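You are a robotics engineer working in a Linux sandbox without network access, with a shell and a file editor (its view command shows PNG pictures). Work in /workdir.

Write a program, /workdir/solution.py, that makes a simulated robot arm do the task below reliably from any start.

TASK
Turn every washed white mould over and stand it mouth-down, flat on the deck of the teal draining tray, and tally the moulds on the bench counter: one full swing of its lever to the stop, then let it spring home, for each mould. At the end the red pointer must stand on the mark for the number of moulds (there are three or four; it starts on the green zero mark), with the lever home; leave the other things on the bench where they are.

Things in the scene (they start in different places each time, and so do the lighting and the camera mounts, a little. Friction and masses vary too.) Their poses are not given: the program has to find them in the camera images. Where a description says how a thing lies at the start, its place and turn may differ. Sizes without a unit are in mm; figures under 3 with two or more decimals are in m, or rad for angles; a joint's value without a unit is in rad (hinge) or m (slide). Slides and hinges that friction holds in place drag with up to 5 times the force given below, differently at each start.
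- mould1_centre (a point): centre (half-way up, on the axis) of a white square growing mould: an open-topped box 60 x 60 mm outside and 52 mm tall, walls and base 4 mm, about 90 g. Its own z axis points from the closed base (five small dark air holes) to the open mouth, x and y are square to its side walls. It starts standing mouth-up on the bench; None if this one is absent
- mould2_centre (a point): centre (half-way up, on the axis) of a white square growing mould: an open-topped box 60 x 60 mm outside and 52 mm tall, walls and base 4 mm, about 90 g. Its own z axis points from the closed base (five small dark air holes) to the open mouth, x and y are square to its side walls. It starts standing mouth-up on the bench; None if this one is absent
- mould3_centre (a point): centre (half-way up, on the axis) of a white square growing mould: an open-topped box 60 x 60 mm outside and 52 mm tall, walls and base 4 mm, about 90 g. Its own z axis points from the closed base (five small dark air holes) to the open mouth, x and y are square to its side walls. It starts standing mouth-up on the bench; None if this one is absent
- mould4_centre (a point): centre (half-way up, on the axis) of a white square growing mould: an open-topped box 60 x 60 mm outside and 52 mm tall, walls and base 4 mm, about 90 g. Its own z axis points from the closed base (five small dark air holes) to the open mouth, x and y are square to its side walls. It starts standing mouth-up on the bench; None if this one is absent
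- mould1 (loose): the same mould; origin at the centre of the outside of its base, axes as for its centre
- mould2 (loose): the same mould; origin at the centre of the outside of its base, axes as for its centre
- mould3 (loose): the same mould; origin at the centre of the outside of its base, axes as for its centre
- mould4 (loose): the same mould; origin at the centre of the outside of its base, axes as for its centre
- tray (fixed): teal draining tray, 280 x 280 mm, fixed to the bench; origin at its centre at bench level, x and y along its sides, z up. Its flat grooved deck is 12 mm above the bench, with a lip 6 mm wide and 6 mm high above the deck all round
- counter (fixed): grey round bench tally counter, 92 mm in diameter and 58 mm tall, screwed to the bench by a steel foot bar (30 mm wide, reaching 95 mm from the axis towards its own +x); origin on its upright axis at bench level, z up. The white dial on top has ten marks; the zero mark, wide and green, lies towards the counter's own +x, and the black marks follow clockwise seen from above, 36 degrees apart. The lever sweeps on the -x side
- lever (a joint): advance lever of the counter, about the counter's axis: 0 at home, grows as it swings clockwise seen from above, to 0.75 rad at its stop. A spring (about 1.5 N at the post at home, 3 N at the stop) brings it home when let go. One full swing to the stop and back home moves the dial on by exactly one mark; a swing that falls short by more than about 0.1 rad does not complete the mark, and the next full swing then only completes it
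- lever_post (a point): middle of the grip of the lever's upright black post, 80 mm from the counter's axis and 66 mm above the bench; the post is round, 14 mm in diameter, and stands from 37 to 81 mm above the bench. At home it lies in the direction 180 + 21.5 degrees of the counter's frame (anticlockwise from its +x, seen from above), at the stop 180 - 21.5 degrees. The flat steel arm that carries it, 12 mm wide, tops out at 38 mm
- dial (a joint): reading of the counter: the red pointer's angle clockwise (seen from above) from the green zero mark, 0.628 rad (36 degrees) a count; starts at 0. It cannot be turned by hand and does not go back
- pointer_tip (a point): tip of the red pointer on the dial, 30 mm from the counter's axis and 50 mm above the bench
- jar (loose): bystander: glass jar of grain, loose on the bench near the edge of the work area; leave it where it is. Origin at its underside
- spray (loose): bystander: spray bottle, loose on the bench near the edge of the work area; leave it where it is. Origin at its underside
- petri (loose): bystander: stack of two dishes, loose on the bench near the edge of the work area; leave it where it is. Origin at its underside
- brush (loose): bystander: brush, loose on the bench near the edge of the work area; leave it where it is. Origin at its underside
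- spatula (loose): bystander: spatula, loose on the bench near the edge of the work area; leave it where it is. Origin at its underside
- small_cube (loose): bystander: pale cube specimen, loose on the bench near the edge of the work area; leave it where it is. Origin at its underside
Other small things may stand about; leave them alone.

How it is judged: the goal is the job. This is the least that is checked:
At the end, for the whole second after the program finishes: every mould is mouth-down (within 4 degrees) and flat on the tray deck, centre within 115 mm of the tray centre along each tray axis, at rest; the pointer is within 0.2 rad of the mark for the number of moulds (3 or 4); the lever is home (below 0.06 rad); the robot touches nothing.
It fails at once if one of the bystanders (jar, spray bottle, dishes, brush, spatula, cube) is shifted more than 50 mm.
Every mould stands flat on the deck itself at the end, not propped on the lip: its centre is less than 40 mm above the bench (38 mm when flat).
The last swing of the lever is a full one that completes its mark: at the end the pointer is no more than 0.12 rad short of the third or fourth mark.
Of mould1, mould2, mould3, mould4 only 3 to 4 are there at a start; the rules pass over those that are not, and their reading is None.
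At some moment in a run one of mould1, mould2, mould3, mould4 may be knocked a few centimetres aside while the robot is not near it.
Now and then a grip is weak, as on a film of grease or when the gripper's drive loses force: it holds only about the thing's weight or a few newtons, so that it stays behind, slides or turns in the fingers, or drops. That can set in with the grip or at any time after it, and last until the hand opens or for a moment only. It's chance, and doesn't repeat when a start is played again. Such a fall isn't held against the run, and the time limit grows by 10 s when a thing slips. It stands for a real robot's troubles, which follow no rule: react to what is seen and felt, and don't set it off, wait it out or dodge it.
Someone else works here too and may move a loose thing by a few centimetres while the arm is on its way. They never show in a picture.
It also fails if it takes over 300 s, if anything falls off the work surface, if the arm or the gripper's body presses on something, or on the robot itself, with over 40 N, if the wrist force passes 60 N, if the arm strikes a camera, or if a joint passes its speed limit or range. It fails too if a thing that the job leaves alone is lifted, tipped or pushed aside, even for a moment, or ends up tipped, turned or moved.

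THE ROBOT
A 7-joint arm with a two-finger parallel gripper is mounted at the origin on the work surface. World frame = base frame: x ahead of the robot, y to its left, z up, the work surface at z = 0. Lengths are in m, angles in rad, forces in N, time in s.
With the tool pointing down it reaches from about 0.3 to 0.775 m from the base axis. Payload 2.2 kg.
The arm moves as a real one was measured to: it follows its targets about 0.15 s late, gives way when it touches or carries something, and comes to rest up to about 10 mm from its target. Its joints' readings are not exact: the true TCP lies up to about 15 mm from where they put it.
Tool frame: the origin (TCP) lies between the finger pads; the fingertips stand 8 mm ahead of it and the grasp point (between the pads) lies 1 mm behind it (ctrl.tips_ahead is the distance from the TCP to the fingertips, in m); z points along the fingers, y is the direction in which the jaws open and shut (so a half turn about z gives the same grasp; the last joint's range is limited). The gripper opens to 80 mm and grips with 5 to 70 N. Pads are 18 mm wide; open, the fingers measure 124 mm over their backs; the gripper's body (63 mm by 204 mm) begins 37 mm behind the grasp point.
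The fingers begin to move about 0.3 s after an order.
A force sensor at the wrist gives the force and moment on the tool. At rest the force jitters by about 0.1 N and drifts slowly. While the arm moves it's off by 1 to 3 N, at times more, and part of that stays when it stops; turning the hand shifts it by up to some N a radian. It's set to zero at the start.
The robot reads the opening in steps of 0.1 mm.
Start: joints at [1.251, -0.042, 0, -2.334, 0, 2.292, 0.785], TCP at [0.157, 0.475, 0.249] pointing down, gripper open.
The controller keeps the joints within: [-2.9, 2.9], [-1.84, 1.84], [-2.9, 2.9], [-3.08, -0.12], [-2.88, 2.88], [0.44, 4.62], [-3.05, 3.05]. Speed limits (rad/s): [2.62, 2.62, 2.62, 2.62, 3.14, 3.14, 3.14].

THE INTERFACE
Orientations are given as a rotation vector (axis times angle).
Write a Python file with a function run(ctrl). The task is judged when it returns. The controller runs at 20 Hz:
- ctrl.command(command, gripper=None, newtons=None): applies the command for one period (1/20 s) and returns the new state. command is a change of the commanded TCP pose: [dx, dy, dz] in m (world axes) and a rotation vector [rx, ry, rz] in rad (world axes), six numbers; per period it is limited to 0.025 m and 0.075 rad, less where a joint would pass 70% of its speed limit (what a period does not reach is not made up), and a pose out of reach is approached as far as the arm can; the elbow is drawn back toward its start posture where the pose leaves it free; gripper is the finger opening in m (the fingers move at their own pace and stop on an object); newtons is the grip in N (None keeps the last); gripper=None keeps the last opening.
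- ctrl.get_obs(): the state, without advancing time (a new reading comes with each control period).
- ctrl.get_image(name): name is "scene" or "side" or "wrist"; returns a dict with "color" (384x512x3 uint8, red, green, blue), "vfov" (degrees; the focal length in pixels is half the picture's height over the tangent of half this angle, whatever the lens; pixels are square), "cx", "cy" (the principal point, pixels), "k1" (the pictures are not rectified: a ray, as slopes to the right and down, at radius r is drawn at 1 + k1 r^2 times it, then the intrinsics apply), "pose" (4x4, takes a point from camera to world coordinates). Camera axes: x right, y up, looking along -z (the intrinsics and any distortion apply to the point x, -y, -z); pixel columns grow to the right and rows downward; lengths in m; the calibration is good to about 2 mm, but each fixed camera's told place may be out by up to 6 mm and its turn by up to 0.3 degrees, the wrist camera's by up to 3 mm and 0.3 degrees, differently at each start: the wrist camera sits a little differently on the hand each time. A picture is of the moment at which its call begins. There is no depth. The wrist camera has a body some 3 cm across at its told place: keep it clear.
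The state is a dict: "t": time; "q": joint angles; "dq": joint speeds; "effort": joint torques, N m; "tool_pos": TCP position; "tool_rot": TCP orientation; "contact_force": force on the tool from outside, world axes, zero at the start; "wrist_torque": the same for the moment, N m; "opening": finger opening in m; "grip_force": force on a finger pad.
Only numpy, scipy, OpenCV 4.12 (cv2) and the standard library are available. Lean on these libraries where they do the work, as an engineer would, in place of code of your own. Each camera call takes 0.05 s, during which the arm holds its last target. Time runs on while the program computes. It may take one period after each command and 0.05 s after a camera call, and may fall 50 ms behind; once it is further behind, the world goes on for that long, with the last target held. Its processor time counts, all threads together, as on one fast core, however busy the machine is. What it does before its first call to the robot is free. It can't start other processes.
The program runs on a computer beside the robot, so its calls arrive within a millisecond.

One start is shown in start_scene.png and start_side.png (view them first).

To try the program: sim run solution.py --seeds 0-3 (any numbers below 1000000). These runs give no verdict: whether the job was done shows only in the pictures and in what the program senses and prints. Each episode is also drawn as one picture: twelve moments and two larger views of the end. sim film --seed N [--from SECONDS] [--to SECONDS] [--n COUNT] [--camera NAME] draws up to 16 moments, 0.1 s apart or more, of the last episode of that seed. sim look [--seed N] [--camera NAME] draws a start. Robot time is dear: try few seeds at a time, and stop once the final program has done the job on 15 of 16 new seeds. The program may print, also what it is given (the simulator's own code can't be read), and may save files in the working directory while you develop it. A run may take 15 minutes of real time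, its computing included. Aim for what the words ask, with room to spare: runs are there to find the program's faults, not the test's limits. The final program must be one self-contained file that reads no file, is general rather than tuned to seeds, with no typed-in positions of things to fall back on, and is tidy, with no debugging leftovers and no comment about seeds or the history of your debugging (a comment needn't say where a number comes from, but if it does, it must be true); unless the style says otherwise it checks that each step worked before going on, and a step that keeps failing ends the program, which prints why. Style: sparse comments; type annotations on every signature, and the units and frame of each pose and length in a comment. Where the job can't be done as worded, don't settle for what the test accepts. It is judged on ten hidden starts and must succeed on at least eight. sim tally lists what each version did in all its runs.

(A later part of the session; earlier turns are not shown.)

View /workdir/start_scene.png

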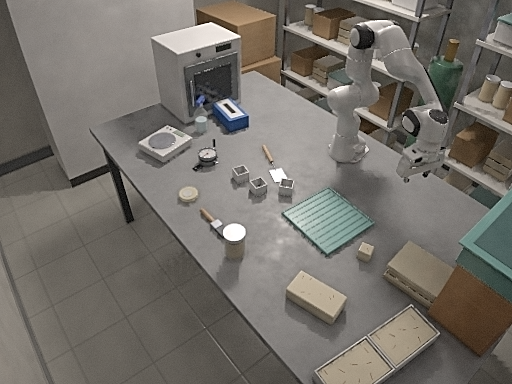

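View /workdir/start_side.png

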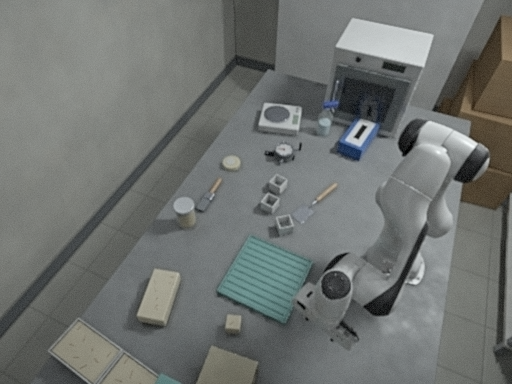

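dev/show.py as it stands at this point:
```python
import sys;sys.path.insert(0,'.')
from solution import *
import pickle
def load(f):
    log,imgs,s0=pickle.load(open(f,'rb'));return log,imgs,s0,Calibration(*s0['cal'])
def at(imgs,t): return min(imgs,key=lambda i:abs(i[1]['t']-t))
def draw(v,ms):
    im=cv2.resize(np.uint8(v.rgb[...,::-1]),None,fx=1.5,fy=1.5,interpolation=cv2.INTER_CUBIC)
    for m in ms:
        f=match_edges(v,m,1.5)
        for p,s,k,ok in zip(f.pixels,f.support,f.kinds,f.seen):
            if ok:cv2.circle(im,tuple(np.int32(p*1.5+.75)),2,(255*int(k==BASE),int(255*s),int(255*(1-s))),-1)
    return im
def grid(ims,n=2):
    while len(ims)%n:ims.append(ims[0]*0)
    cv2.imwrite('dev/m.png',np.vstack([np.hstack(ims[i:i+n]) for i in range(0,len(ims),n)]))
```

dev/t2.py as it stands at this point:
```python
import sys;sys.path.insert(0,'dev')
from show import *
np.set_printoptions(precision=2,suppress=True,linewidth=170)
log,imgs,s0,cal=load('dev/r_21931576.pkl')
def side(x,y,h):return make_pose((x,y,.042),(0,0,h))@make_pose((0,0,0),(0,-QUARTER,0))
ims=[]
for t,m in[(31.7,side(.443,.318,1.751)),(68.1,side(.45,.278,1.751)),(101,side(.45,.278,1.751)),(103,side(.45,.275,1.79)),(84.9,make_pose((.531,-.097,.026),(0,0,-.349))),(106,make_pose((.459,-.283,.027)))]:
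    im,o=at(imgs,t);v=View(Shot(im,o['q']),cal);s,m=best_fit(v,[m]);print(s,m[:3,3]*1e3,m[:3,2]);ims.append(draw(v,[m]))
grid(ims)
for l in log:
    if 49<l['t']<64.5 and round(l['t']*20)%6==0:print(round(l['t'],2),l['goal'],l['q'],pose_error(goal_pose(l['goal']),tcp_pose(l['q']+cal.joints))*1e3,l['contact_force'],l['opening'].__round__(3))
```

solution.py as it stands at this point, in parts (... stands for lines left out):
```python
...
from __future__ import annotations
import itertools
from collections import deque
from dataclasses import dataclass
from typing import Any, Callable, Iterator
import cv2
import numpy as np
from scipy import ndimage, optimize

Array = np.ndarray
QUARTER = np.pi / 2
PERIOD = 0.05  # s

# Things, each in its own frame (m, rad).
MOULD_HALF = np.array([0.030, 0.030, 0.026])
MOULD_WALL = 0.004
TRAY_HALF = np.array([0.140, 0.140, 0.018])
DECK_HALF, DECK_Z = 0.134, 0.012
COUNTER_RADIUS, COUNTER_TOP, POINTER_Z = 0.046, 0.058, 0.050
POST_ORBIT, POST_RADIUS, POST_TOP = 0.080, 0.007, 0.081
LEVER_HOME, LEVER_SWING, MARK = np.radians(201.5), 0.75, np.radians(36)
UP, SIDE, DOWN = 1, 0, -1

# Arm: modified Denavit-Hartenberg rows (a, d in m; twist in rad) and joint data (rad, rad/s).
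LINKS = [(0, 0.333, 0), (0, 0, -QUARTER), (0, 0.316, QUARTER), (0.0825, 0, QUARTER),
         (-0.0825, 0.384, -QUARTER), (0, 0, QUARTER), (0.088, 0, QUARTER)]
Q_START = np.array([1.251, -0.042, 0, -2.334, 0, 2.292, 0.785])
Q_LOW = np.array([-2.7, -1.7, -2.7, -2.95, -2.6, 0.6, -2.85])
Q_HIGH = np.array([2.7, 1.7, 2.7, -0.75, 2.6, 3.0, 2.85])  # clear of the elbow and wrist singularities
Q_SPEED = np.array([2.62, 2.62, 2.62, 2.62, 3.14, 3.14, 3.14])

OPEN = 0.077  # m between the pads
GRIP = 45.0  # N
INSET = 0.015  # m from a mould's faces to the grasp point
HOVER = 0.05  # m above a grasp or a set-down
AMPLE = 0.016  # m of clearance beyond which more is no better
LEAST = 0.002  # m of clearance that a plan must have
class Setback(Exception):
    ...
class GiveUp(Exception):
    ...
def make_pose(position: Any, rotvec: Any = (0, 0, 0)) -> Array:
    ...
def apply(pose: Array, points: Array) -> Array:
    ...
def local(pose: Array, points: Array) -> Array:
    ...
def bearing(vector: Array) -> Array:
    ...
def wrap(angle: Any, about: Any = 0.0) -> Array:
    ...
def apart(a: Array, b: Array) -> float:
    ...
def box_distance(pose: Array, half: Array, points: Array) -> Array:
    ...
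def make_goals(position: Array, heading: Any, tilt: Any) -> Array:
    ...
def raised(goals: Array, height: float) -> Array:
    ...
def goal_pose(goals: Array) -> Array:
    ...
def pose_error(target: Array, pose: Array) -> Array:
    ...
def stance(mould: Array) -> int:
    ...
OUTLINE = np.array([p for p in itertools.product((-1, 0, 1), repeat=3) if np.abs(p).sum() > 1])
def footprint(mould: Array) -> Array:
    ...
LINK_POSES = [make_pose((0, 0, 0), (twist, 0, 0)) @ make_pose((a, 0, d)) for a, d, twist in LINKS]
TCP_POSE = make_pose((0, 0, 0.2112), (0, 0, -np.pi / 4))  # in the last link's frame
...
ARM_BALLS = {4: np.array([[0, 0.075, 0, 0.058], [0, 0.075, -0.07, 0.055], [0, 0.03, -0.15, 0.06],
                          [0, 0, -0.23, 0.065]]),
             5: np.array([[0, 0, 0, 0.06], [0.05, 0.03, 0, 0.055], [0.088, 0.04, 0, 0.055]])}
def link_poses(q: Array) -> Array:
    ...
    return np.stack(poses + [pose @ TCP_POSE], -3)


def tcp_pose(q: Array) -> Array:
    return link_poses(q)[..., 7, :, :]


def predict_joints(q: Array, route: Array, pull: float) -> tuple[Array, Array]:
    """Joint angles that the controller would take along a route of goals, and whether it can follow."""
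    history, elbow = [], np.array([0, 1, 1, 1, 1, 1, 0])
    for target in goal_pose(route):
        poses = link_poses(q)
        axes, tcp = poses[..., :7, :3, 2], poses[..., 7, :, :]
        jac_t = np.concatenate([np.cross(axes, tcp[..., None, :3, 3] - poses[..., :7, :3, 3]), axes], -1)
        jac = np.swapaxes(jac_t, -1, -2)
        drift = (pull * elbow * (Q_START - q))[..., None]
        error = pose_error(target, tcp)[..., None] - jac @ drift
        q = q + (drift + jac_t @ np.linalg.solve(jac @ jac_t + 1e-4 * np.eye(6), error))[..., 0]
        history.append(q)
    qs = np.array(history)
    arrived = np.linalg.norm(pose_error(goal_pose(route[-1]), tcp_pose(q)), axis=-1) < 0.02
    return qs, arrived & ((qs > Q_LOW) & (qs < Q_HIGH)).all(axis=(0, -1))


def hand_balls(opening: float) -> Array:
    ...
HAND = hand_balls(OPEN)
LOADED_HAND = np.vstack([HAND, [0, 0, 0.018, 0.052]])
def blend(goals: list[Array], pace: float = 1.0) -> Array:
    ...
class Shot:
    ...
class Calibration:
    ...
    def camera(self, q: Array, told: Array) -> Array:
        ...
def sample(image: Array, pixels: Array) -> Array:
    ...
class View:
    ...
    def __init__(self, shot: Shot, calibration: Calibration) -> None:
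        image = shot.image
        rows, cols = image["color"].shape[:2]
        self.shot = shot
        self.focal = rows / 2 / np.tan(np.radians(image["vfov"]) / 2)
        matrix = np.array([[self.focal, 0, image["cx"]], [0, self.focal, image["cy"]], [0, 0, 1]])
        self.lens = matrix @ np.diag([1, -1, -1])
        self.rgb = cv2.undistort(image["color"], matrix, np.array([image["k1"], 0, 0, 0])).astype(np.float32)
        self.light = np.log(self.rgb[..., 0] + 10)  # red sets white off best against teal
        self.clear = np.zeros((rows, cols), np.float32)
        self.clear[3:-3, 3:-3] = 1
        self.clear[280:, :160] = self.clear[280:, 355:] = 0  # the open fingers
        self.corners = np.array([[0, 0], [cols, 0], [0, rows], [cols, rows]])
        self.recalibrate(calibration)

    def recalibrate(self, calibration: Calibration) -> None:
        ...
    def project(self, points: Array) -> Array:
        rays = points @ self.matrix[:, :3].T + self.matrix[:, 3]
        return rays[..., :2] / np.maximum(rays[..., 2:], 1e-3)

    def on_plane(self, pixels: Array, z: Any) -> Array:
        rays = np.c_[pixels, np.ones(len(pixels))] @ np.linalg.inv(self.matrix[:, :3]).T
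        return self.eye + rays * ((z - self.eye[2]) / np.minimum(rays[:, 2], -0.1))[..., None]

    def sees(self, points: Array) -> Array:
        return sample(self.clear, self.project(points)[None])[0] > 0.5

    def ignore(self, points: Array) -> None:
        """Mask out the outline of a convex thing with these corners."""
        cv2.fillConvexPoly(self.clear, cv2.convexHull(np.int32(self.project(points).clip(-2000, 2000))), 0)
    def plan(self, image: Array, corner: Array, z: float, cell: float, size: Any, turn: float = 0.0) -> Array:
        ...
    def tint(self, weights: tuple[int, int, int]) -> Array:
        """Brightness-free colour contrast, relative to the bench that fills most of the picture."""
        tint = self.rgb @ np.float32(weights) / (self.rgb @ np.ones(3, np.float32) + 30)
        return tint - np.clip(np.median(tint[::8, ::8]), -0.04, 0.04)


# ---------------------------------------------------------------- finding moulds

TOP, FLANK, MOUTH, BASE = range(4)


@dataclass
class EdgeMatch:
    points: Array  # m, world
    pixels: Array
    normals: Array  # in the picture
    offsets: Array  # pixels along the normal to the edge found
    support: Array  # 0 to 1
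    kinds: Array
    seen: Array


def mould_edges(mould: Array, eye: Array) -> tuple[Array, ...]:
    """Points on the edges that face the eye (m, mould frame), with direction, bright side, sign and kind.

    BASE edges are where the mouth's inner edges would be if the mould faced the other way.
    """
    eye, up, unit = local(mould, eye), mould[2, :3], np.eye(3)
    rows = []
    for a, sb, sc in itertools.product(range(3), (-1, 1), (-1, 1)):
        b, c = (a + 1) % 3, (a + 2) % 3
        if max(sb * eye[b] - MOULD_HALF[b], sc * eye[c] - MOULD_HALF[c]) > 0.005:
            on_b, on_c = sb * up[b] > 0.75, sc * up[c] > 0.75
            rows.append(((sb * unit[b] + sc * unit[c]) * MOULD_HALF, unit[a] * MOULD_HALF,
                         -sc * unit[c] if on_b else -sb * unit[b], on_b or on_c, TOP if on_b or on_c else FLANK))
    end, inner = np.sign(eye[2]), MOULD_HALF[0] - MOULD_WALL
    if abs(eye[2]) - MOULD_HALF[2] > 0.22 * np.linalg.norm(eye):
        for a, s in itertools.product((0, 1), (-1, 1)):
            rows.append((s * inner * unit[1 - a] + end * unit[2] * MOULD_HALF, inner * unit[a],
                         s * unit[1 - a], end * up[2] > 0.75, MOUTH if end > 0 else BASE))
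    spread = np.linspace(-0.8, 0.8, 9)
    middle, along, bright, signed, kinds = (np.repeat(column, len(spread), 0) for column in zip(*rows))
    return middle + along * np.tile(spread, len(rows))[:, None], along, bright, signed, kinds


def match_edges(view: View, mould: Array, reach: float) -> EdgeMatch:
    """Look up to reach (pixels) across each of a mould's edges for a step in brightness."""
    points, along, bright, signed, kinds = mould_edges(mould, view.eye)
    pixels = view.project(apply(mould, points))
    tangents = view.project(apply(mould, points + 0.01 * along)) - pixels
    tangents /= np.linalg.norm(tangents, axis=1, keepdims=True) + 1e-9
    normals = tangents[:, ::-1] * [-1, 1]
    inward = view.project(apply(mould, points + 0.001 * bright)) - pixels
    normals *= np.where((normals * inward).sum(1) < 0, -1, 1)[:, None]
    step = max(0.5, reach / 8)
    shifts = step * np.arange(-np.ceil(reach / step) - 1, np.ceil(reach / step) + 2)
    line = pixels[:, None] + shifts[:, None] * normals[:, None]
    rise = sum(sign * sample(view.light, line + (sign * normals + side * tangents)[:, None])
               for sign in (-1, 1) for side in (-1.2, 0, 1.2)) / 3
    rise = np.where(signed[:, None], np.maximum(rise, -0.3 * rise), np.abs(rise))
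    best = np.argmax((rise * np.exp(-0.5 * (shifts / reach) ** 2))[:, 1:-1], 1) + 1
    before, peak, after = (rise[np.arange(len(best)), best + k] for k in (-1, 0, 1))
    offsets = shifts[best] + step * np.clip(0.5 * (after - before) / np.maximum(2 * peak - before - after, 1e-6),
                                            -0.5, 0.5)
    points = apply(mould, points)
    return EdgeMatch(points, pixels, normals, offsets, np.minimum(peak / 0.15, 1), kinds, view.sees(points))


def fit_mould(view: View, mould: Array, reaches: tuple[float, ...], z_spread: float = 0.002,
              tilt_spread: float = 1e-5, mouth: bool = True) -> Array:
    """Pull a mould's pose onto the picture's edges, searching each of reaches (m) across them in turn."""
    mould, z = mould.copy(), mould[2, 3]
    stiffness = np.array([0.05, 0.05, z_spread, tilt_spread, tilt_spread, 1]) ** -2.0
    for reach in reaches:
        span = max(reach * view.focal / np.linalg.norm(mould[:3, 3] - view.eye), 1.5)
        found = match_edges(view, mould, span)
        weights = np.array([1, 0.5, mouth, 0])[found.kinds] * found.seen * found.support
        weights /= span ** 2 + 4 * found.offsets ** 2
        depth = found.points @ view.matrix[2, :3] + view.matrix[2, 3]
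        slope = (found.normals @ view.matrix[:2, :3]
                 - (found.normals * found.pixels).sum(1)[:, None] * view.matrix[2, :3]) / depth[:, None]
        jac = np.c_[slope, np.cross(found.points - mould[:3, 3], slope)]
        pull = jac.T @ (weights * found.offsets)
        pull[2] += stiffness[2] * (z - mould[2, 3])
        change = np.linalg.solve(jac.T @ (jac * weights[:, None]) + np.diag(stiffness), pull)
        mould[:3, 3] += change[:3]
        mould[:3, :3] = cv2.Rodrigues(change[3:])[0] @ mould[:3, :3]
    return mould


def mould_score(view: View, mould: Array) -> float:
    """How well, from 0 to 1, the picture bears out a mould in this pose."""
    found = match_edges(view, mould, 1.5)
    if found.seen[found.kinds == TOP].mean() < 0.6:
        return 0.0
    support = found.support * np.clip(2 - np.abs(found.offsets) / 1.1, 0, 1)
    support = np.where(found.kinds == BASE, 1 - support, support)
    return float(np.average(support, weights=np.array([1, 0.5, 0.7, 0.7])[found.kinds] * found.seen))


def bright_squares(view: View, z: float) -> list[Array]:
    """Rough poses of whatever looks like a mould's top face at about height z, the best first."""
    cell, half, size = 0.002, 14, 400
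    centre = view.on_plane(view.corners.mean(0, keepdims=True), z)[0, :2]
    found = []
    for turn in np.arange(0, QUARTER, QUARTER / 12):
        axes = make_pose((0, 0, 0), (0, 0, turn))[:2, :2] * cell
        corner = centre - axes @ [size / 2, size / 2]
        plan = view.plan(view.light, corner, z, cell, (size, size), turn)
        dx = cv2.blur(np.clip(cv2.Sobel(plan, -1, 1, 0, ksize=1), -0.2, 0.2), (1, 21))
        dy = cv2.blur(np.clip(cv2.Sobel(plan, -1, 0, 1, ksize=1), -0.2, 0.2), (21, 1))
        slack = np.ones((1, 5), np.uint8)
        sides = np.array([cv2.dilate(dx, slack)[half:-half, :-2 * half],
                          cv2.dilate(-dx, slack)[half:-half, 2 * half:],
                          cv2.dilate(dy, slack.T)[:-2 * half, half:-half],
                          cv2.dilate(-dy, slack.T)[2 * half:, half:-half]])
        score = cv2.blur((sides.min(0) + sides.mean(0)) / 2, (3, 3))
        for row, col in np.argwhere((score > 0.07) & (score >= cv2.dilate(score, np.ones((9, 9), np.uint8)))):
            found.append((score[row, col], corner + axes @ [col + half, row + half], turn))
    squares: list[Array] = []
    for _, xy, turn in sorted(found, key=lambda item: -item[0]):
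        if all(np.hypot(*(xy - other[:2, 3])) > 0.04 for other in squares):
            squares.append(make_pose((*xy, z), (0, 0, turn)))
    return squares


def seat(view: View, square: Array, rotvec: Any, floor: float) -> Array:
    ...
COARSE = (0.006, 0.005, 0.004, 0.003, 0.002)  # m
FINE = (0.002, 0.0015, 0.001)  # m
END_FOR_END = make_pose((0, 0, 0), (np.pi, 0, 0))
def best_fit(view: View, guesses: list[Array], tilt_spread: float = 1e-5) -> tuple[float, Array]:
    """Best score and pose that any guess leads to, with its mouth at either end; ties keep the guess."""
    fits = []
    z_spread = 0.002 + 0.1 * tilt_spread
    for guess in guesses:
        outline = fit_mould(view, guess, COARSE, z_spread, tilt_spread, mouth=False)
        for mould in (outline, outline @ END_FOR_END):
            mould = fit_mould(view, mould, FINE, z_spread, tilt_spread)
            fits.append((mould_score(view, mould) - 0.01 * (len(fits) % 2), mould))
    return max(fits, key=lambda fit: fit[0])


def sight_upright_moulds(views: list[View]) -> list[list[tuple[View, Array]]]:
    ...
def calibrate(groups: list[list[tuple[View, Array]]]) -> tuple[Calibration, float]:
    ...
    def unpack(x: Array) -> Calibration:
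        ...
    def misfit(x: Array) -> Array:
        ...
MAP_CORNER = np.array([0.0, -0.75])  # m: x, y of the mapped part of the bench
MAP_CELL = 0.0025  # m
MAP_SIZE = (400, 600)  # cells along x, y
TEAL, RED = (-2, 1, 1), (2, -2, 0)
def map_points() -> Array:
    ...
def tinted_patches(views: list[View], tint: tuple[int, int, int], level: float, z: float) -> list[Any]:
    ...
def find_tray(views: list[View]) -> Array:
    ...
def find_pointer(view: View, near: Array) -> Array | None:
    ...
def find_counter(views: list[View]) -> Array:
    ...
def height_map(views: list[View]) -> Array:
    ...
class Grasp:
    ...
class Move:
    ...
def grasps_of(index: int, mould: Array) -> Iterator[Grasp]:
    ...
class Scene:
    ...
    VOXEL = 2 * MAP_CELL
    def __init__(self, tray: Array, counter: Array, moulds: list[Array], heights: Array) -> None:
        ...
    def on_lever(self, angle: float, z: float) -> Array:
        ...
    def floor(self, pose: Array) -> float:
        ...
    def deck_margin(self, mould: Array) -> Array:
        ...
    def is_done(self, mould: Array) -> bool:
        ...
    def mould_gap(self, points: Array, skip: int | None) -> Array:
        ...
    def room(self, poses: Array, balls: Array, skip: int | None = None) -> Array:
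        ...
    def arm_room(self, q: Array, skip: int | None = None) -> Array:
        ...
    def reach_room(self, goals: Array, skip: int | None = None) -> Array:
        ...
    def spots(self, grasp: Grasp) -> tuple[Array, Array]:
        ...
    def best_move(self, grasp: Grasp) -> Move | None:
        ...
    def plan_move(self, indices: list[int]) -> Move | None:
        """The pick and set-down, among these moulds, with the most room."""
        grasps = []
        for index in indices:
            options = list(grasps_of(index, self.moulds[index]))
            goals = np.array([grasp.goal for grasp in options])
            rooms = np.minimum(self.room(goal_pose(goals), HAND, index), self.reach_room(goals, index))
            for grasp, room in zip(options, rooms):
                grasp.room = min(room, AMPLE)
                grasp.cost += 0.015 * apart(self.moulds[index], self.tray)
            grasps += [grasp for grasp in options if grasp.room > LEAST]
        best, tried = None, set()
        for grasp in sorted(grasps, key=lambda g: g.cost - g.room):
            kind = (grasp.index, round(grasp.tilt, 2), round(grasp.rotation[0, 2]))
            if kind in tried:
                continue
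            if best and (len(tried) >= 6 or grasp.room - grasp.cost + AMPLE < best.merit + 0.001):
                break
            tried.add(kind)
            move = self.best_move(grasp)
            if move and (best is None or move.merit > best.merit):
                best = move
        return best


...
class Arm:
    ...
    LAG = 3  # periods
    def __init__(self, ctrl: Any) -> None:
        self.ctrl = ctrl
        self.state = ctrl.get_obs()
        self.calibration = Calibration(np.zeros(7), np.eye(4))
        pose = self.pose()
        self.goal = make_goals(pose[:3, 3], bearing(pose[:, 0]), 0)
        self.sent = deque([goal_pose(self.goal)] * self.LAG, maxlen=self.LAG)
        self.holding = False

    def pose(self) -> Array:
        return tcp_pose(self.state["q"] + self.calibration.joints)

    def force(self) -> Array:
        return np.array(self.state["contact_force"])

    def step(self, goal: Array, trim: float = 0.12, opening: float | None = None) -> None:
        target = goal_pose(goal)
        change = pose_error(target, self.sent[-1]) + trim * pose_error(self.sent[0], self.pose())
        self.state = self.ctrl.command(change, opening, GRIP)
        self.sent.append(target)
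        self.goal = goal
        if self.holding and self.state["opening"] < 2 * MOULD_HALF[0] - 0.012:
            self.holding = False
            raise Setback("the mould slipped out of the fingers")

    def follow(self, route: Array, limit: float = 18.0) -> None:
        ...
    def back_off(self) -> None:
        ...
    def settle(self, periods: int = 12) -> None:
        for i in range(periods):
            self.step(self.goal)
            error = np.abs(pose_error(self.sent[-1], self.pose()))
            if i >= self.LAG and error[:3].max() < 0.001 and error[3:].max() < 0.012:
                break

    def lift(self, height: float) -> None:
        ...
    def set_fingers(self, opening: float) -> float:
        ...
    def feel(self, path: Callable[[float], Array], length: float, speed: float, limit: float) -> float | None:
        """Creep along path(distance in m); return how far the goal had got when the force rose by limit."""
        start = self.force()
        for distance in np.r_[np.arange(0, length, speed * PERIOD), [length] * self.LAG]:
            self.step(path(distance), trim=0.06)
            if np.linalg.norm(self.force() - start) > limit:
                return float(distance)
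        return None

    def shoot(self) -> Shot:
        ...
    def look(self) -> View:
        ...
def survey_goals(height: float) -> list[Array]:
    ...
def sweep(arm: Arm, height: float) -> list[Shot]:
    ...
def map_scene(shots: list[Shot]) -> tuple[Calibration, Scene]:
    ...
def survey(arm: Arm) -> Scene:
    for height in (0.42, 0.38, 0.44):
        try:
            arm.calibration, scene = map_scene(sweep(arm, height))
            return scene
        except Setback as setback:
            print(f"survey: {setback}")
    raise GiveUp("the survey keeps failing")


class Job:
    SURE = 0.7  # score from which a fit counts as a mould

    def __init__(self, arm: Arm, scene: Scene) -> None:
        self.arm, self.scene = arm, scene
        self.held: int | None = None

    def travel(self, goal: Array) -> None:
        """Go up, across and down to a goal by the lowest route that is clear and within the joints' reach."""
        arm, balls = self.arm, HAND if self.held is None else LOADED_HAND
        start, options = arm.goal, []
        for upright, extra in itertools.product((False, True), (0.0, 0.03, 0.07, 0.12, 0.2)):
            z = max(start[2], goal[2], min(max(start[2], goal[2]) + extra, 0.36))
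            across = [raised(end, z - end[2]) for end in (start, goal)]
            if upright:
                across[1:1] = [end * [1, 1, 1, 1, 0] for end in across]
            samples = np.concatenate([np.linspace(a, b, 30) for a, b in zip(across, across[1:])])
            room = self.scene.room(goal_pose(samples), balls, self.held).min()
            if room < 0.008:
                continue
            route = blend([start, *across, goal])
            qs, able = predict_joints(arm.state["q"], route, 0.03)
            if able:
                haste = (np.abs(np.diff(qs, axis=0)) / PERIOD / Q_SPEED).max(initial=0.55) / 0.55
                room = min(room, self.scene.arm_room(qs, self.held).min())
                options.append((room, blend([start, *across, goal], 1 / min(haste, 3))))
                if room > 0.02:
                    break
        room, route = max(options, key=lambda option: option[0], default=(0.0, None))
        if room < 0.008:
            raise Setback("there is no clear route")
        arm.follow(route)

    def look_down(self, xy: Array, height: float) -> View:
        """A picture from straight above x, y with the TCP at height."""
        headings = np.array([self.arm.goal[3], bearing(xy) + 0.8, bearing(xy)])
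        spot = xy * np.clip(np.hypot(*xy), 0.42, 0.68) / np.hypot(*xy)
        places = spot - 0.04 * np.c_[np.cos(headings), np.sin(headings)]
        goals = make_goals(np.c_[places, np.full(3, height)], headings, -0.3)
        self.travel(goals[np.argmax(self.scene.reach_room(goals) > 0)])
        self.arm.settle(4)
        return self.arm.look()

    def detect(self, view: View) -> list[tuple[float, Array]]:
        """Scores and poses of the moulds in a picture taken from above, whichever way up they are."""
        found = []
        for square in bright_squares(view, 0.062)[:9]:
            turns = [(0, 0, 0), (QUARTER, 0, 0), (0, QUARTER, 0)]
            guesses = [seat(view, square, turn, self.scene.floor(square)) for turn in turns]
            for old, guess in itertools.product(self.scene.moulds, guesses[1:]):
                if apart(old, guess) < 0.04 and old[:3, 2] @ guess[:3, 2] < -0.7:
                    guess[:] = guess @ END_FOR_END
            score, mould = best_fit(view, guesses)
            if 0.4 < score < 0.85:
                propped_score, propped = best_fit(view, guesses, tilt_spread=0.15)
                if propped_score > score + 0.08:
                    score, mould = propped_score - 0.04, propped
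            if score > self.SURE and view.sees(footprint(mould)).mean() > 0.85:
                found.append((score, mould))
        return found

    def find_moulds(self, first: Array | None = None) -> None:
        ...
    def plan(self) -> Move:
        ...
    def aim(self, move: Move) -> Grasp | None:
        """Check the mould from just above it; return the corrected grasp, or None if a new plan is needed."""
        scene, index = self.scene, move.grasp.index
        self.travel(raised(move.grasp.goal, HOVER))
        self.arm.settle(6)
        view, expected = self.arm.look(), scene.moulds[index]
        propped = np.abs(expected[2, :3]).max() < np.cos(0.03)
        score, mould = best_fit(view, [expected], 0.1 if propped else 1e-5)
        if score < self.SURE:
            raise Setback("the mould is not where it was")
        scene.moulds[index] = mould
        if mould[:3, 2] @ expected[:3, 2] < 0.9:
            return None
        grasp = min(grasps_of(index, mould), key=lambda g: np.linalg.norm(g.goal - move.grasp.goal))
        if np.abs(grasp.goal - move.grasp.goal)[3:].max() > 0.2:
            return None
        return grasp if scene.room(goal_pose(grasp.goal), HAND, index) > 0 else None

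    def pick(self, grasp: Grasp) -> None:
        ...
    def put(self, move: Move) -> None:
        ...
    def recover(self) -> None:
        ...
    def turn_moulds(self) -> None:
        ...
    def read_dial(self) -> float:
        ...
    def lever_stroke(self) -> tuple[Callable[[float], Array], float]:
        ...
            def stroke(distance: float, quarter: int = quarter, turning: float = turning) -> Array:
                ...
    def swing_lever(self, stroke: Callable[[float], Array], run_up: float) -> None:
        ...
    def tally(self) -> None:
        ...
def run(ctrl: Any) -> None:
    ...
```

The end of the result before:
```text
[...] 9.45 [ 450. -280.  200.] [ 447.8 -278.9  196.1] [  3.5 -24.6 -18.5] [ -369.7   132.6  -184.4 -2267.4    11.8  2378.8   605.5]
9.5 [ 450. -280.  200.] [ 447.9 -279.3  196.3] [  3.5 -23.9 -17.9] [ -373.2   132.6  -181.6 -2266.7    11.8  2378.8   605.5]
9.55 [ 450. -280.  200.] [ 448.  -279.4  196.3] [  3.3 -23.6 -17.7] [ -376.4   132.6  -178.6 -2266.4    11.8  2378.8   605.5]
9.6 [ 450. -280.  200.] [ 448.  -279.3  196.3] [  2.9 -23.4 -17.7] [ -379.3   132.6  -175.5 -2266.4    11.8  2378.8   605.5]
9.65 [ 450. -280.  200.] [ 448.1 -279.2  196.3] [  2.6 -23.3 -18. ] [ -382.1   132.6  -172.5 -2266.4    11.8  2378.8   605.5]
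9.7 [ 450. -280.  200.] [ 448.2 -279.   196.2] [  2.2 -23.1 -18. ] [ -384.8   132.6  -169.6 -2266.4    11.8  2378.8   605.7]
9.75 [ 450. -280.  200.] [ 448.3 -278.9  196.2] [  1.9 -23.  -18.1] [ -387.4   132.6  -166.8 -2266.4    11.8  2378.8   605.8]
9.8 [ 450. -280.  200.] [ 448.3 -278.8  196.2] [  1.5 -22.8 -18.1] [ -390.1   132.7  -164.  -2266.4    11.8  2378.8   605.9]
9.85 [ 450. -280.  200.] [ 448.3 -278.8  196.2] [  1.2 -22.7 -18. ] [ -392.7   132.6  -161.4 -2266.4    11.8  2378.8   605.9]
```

```bash
cd /workdir; cat > dev/ed.py <<'E'
class Ed:
    def __init__(s): s.s=open('/workdir/solution.py').read()
    def rep(s,a,b):
        assert s.s.count(a)==1,(s.s.count(a),a)
        s.s=s.s.replace(a,b)
    def between(s,a,b,new):
        i=s.s.index(a);j=s.s.index(b,i);s.s=s.s[:i]+new+s.s[j:]
    def save(s): open('/workdir/solution.py','w').write(s.s)
E
python3 - <<'E'
import sys;sys.path.insert(0,'dev')
from ed import Ed
e=Ed()
e.rep('''        self.light = np.log(self.rgb[..., 0] + 10)  # red sets white off best against teal
''','''        red, green = np.log(self.rgb[..., 0] + 10), np.log(self.rgb[..., 1] + 10)
        self.light = red + 0.7 * cv2.GaussianBlur(red - green, (0, 0), 0.8)  # log brightness, with teal darkened
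''')
e.rep("TOP, FLANK, MOUTH, BASE = range(4)","TOP, FLANK, MOUTH, HOLE = range(4)")
e.rep("MOULD_WALL = 0.004\n","MOULD_WALL = 0.004\nHOLES, HOLE_RADIUS = 0.015 * np.array([[0, 0], [1, 1], [1, -1], [-1, 1], [-1, -1]]), 0.003\n")
e.between('def mould_edges(','def match_edges','''def mould_edges(mould: Array, eye: Array) -> tuple[Array, ...]:
    """Points (m, mould frame) on the edges that face the eye: direction, bright side, if that is sure, kind."""
    eye, up, unit = local(mould, eye), mould[2, :3], np.eye(3)
    spread, rows = np.linspace(-0.8, 0.8, 9), []
    for a, sb, sc in itertools.product(range(3), (-1, 1), (-1, 1)):
        b, c = (a + 1) % 3, (a + 2) % 3
        if max(sb * eye[b] - MOULD_HALF[b], sc * eye[c] - MOULD_HALF[c]) > 0.005:
            top = max(sb * up[b], sc * up[c]) > 0.75
            middle, bright = sb * unit[b] + sc * unit[c], -sc * unit[c] if sb * up[b] > 0.75 else -sb * unit[b]
            rows += [((middle + t * unit[a]) * MOULD_HALF, unit[a], bright, top, TOP if top else FLANK)
                     for t in spread]
    if abs(eye[2]) - MOULD_HALF[2] > 0.22 * np.linalg.norm(eye):
        if eye[2] > 0:
            inner = MOULD_HALF - [MOULD_WALL, MOULD_WALL, 0]
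            rows += [((s * unit[1 - a] + t * unit[a] + unit[2]) * inner, unit[a], s * unit[1 - a], up[2] > 0.75, MOUTH)
                     for a, s, t in itertools.product((0, 1), (-1, 1), spread)]
        else:
            rows += [(np.append(hole, -MOULD_HALF[2]) + HOLE_RADIUS * s * unit[a], unit[1 - a], s * unit[a], True, HOLE)
                     for hole, a, s in itertools.product(HOLES, (0, 1), (-1, 1))]
    return tuple(map(np.array, zip(*rows)))


''')
e.rep("points + 0.01 * along","points + 0.001 * along")
e.rep('''    rise = sum(sign * sample(view.light, line + (sign * normals + side * tangents)[:, None])
''','''    width = max(1.0, 0.0006 * view.scale(mould))
    rise = sum(sign * sample(view.light, line + width * (sign * normals + side * tangents)[:, None])
''')
e.rep("reach * view.focal / np.linalg.norm(mould[:3, 3] - view.eye), 1.5)","reach * view.scale(mould), 1.5)")
e.rep('''    def sees(self''','''    def scale(self, pose: Array) -> float:
        """Pixels per m at a thing's distance."""
        return self.focal / np.linalg.norm(pose[:3, 3] - self.eye)

    def sees(self''')
e.rep("np.array([1, 0.5, mouth, 0])[found.kinds]","np.array([1, 0.5, ends, ends])[found.kinds]")
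e.rep("mouth: bool = True","ends: bool = True");e.rep("mouth=False","ends=False")
e.between('''    found = match_edges(view, mould, 1.5)''','def bright_squares','''    slack = max(1.1, 0.0007 * view.scale(mould))  # pixels
    found = match_edges(view, mould, 1.4 * slack)
    if found.seen[found.kinds == TOP].mean() < 0.6:
        return 0.0
    support = found.support * np.clip(2 - np.abs(found.offsets) / slack, 0, 1)
    return float(np.average(support, weights=np.array([1, 0.5, 1, 2])[found.kinds] * found.seen))


''')
# control
e.rep('''def predict_joints(''','''def jacobian(poses: Array) -> Array:
    """TCP shift and turn (world axes) per rad of each joint, from the links' poses."""
    axes = poses[..., :7, :3, 2]
    return np.swapaxes(np.concatenate([np.cross(axes, poses[..., 7:, :3, 3] - poses[..., :7, :3, 3]), axes], -1), -1, -2)


def joint_change(jac: Array, change: Array) -> Array:
    jac_t = np.swapaxes(jac, -1, -2)
    return (jac_t @ np.linalg.solve(jac @ jac_t + 1e-4 * np.eye(6), change[..., None]))[..., 0]


def predict_joints(''')
e.between("        axes, tcp = poses[..., :7","        history.append(q)",'''        jac, drift = jacobian(poses), pull * elbow * (Q_START - q)
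        q = q + drift + joint_change(jac, pose_error(target, poses[..., 7, :, :]) - (jac @ drift[..., None])[..., 0])
''')
e.rep("Q_LOW = np.array([-2.7, -1.7, -2.7,","Q_LOW = np.array([-2.7, -1.7, -1.3,");e.rep("Q_HIGH = np.array([2.7, 1.7, 2.7,","Q_HIGH = np.array([2.7, 1.7, 1.3,")
e.rep("Q_SPEED =","Q_STICTION = np.array([0, 0, 0, 0, 0.013, 0.018, 0.018])  # how far a joint's target moves before it does\nQ_SPEED =")
e.rep("self.sent = deque([goal_pose(self.goal)] * self.LAG, maxlen=self.LAG)","""self.sent = deque([goal_pose(self.goal)] * (self.LAG + 1), maxlen=self.LAG + 1)
        self.drive = np.zeros(7)  # which way each joint last moved, -1 to 1
        self.lead = np.zeros(6)  # m, rad by which the command leads the goal to overcome stiction""")
e.between("    def step(self","        self.sent.append(target)",'''    def step(self, goal: Array, trim: float = 0.2, opening: float | None = None) -> None:
        """One period towards a goal; trim is the share of the position error that is corrected."""
        target, jac = goal_pose(goal), jacobian(link_poses(self.state["q"]))
        change = pose_error(target, self.sent[-1])
        self.drive = np.clip(self.drive + np.clip(joint_change(jac, change) / 0.003, -0.6, 0.6), -1, 1)
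        lead = jac @ (Q_STICTION * self.drive)
        error = pose_error((self.sent[0] + self.sent[1]) / 2, self.pose()) * [1, 1, 1, 0.4, 0.4, 0.4]
        change += lead - self.lead + trim * error / (1 + np.linalg.norm(change[:3]) / 0.006)
        self.state, self.lead = self.ctrl.command(change, opening, GRIP), lead
''')
e.rep("self.step(path(distance), trim=0.06)","self.step(path(distance), trim=0.15)")
e.rep("error[3:].max() < 0.012","error[3:].max() < 0.015")
e.between("    def travel(","    def look_down",'''    def travel(self, goal: Array) -> None:
        """Go to a goal by the quickest route that is clear and keeps the elbow up."""
        arm, balls = self.arm, HAND if self.held is None else LOADED_HAND
        start, options = arm.goal, []
        for upright in (False, True):
            for z in min(start[2], goal[2]) + np.array([0.0, 0.03, 0.06, 0.1, 0.15, 0.22]):
                first, last = (raised(end, max(z - end[2], 0)) for end in (start, goal))
                across = [first, last]
                if upright:  # a hand that leans back while it turns would pass the wrist's singularity
                    across[1:1] = [np.r_[0.75 * a[:3] + 0.25 * b[:3], a[3], max(a[4], 0.1)]
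                                   for a, b in ((first, last), (last, first))]
                route = blend([start, *across, goal])
                poses = goal_pose(route)
                ends = [self.scene.room(goal_pose(end), balls, self.held) for end in (start, goal)]
                if self.scene.room(poses, balls, self.held).min() < min(0.02, min(ends) - 0.003):
                    continue
                qs, able = predict_joints(arm.state["q"], route, 0.03)
                if able and self.scene.arm_room(qs, self.held).min() > 0.012:
                    haste = (np.abs(np.diff(qs, axis=0)) / PERIOD / Q_SPEED).max(initial=0.55) / 0.55
                    route = blend([start, *across, goal], 1 / haste)
                    options.append((len(route) * PERIOD + 3 * np.abs(qs[:, 2]).max(), route))
                    break
        if not options:
            raise Setback("there is no clear route")
        arm.follow(min(options, key=lambda option: option[0])[1])

''')
e.rep("grasp.cost += 0.015 * apart(self.moulds[index], self.tray)","swivel = abs(grasp.goal[3] - bearing(self.tray[:, 3]) - QUARTER)\n                grasp.cost += 0.015 * apart(self.moulds[index], self.tray) + 0.001 * swivel")
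e.rep("    SURE = 0.7  # score from which a fit counts as a mould\n\n","")
e.rep("if score > self.SURE and","if score > 0.8 and");e.rep("if score < self.SURE:","if score < 0.68:")
e.save()
E
cat > dev/t4.py <<'E'
import sys;sys.path.insert(0,'dev')
from show import *
np.set_printoptions(precision=2,suppress=True,linewidth=170)
log,imgs,s0,cal=load('dev/r_21931576.pkl')
def side(x,y,h):return make_pose((x,y,.042),(0,0,h))@make_pose((0,0,0),(0,-QUARTER,0))
for t,m in[(31.7,side(.443,.318,1.751)),(68.1,side(.45,.278,1.751)),(101,side(.45,.278,1.751)),(103,side(.45,.275,1.79)),(84.9,make_pose((.531,-.097,.026),(0,0,-.349))),(106,make_pose((.459,-.283,.027))),(103,make_pose((.485,.405,.038),(0,0,1.75)))]:
    im,o=at(imgs,t);v=View(Shot(im,o['q']),cal);s,m=best_fit(v,[m]);f=match_edges(v,m,3);print(s,mould_score(v,m@END_FOR_END),m[:3,3]*1e3,m[:3,2],[np.mean(f.offsets[f.kinds==k]).round(2) for k in set(f.kinds)])
    print('   shifted',[round(best_fit(v,[make_pose(d)@m])[0],2) for d in [(.008,0,0),(0,.008,0),(.015,0,0),(0,.015,0),(0,-.015,0),(.03,0,0),(0,.03,0),(0,-.03,0)]])
E
python3 dev/t4.py; OMP_NUM_THREADS=1 python3 dev/t1.py dev/r_21931576.pkl
```

View /workdir/dev/m.png

```text
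0.8756147811679493 0.5112018030510331 [442.06 316.14  43.93] [ 0.21 -0.98 -0.  ] [np.float64(0.07), np.float64(-0.63), np.float64(0.66)]
   shifted [0.45, 0.88, 0.33, 0.37, 0.42, 0.43, 0.26, 0.21]
0.9265908018736356 0.5369533598757609 [448.12 279.15  43.77] [ 0.17 -0.99  0.  ] [np.float64(0.2), np.float64(0.19), np.float64(0.78)]
   shifted [0.48, 0.93, 0.27, 0.37, 0.46, 0.27, 0.24, 0.17]
0.8345416407873938 0.4571077922876521 [449.76 276.45  43.51] [ 0.22 -0.98  0.  ] [np.float64(-0.14), np.float64(0.25), np.float64(0.79)]
   shifted [0.28, 0.83, 0.28, 0.44, 0.41, 0.26, 0.24, 0.16]
1.0 1.0 [449.86 274.94  43.15] [ 0.22 -0.97  0.  ] [np.float64(-0.14)]
   shifted [1.0, 0.7, 0.47, 0.7, 0.85, 0.3, 0.46, 0.44]
0.7877228861446063 0.4782647278558825 [528.16 -93.58  24.93] [-0.  0.  1.] [np.float64(0.95), np.float64(-1.8), np.float64(0.29)]
   shifted [0.81, 0.71, 0.76, 0.48, 0.48, 0.17, 0.27, 0.34]
0.4086303954890858 0.3694624265718068 [ 457.7  -284.75   27.6 ] [0. 0. 1.] [np.float64(-1.26), np.float64(0.2), np.float64(1.34)]
   shifted [0.38, 0.48, 0.4, 0.4, 0.41, 0.28, 0.34, 0.31]
0.959032611283609 0.5948843707690581 [484.79 404.74  40.05] [ 0.  0. -1.] [np.float64(-0.93), np.float64(0.05), np.float64(-0.29)]
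   shifted [0.97, 0.49, 0.39, 0.5, 0.4, 0.47, 0.41, 0.44]
sight_upright_moulds 3.58 [8, 7, 11, 6]; calibrate 0.05 0.13454570212489614; find_tray 0.15 ; find_counter 0.20 ; height_map 4.61 ; 
 dev/r_21931576.pkl 9.538822650909424 [-0.     8.183  4.684 -3.752 17.104 -3.229 -0.083] [0.864 0.96  1.333] [0.442 0.318] [ 0.459 -0.281] 0.05424806142216376
0.09 m1 [ 0.448 -0.02   0.037  2.25   0.524] room 16 -> [ 0.444  0.308  0.057  1.751 -1.047] merit 27 0
0.04 m1 [0.44  0.329 0.057 1.751 0.524] room 16 -> [ 0.49   0.393  0.049  1.751 -1.047] merit 32 -1
0.07 m0 [0.573 0.118 0.037 0.337 0.524] room 13 -> [ 0.448  0.288  0.057  1.751 -1.047] merit 23 0
0.04 m0 [0.444 0.31  0.057 1.751 0.524] room 16 -> [ 0.372  0.372  0.049  1.751 -1.047] merit 31 -1
0.06 m2 [ 0.575 -0.137  0.037  1.22   0.524] room 15 -> [ 0.448  0.288  0.057  1.751 -1.047] merit 22 0
0.10 m2 [0.444 0.31  0.057 1.751 0.524] room 16 -> [ 0.515  0.255  0.049  1.751 -1.047] merit 26 -1
0.12 m3 [ 0.439 -0.119  0.037  1.364  0.524] room 9 -> [ 0.38   0.215  0.057  1.751 -1.047] merit 14 0
0.03 m3 [0.376 0.236 0.057 1.751 0.436] room 16 -> [ 0.397  0.234  0.049  1.751 -1.134] merit 24 -1
[ 0.401 -0.338  0.064  2.15   0.   ] [ 0.378 -0.273  0.064  1.275  0.   ]
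True 182 [-0.432 -1.023 -0.768 -2.814 -0.444  2.295  0.135] [ 1.251  0.124  0.22  -1.861  0.405  2.535  1.502] [0.317 0.543 0.219 0.481 0.435 0.15  0.329]
```

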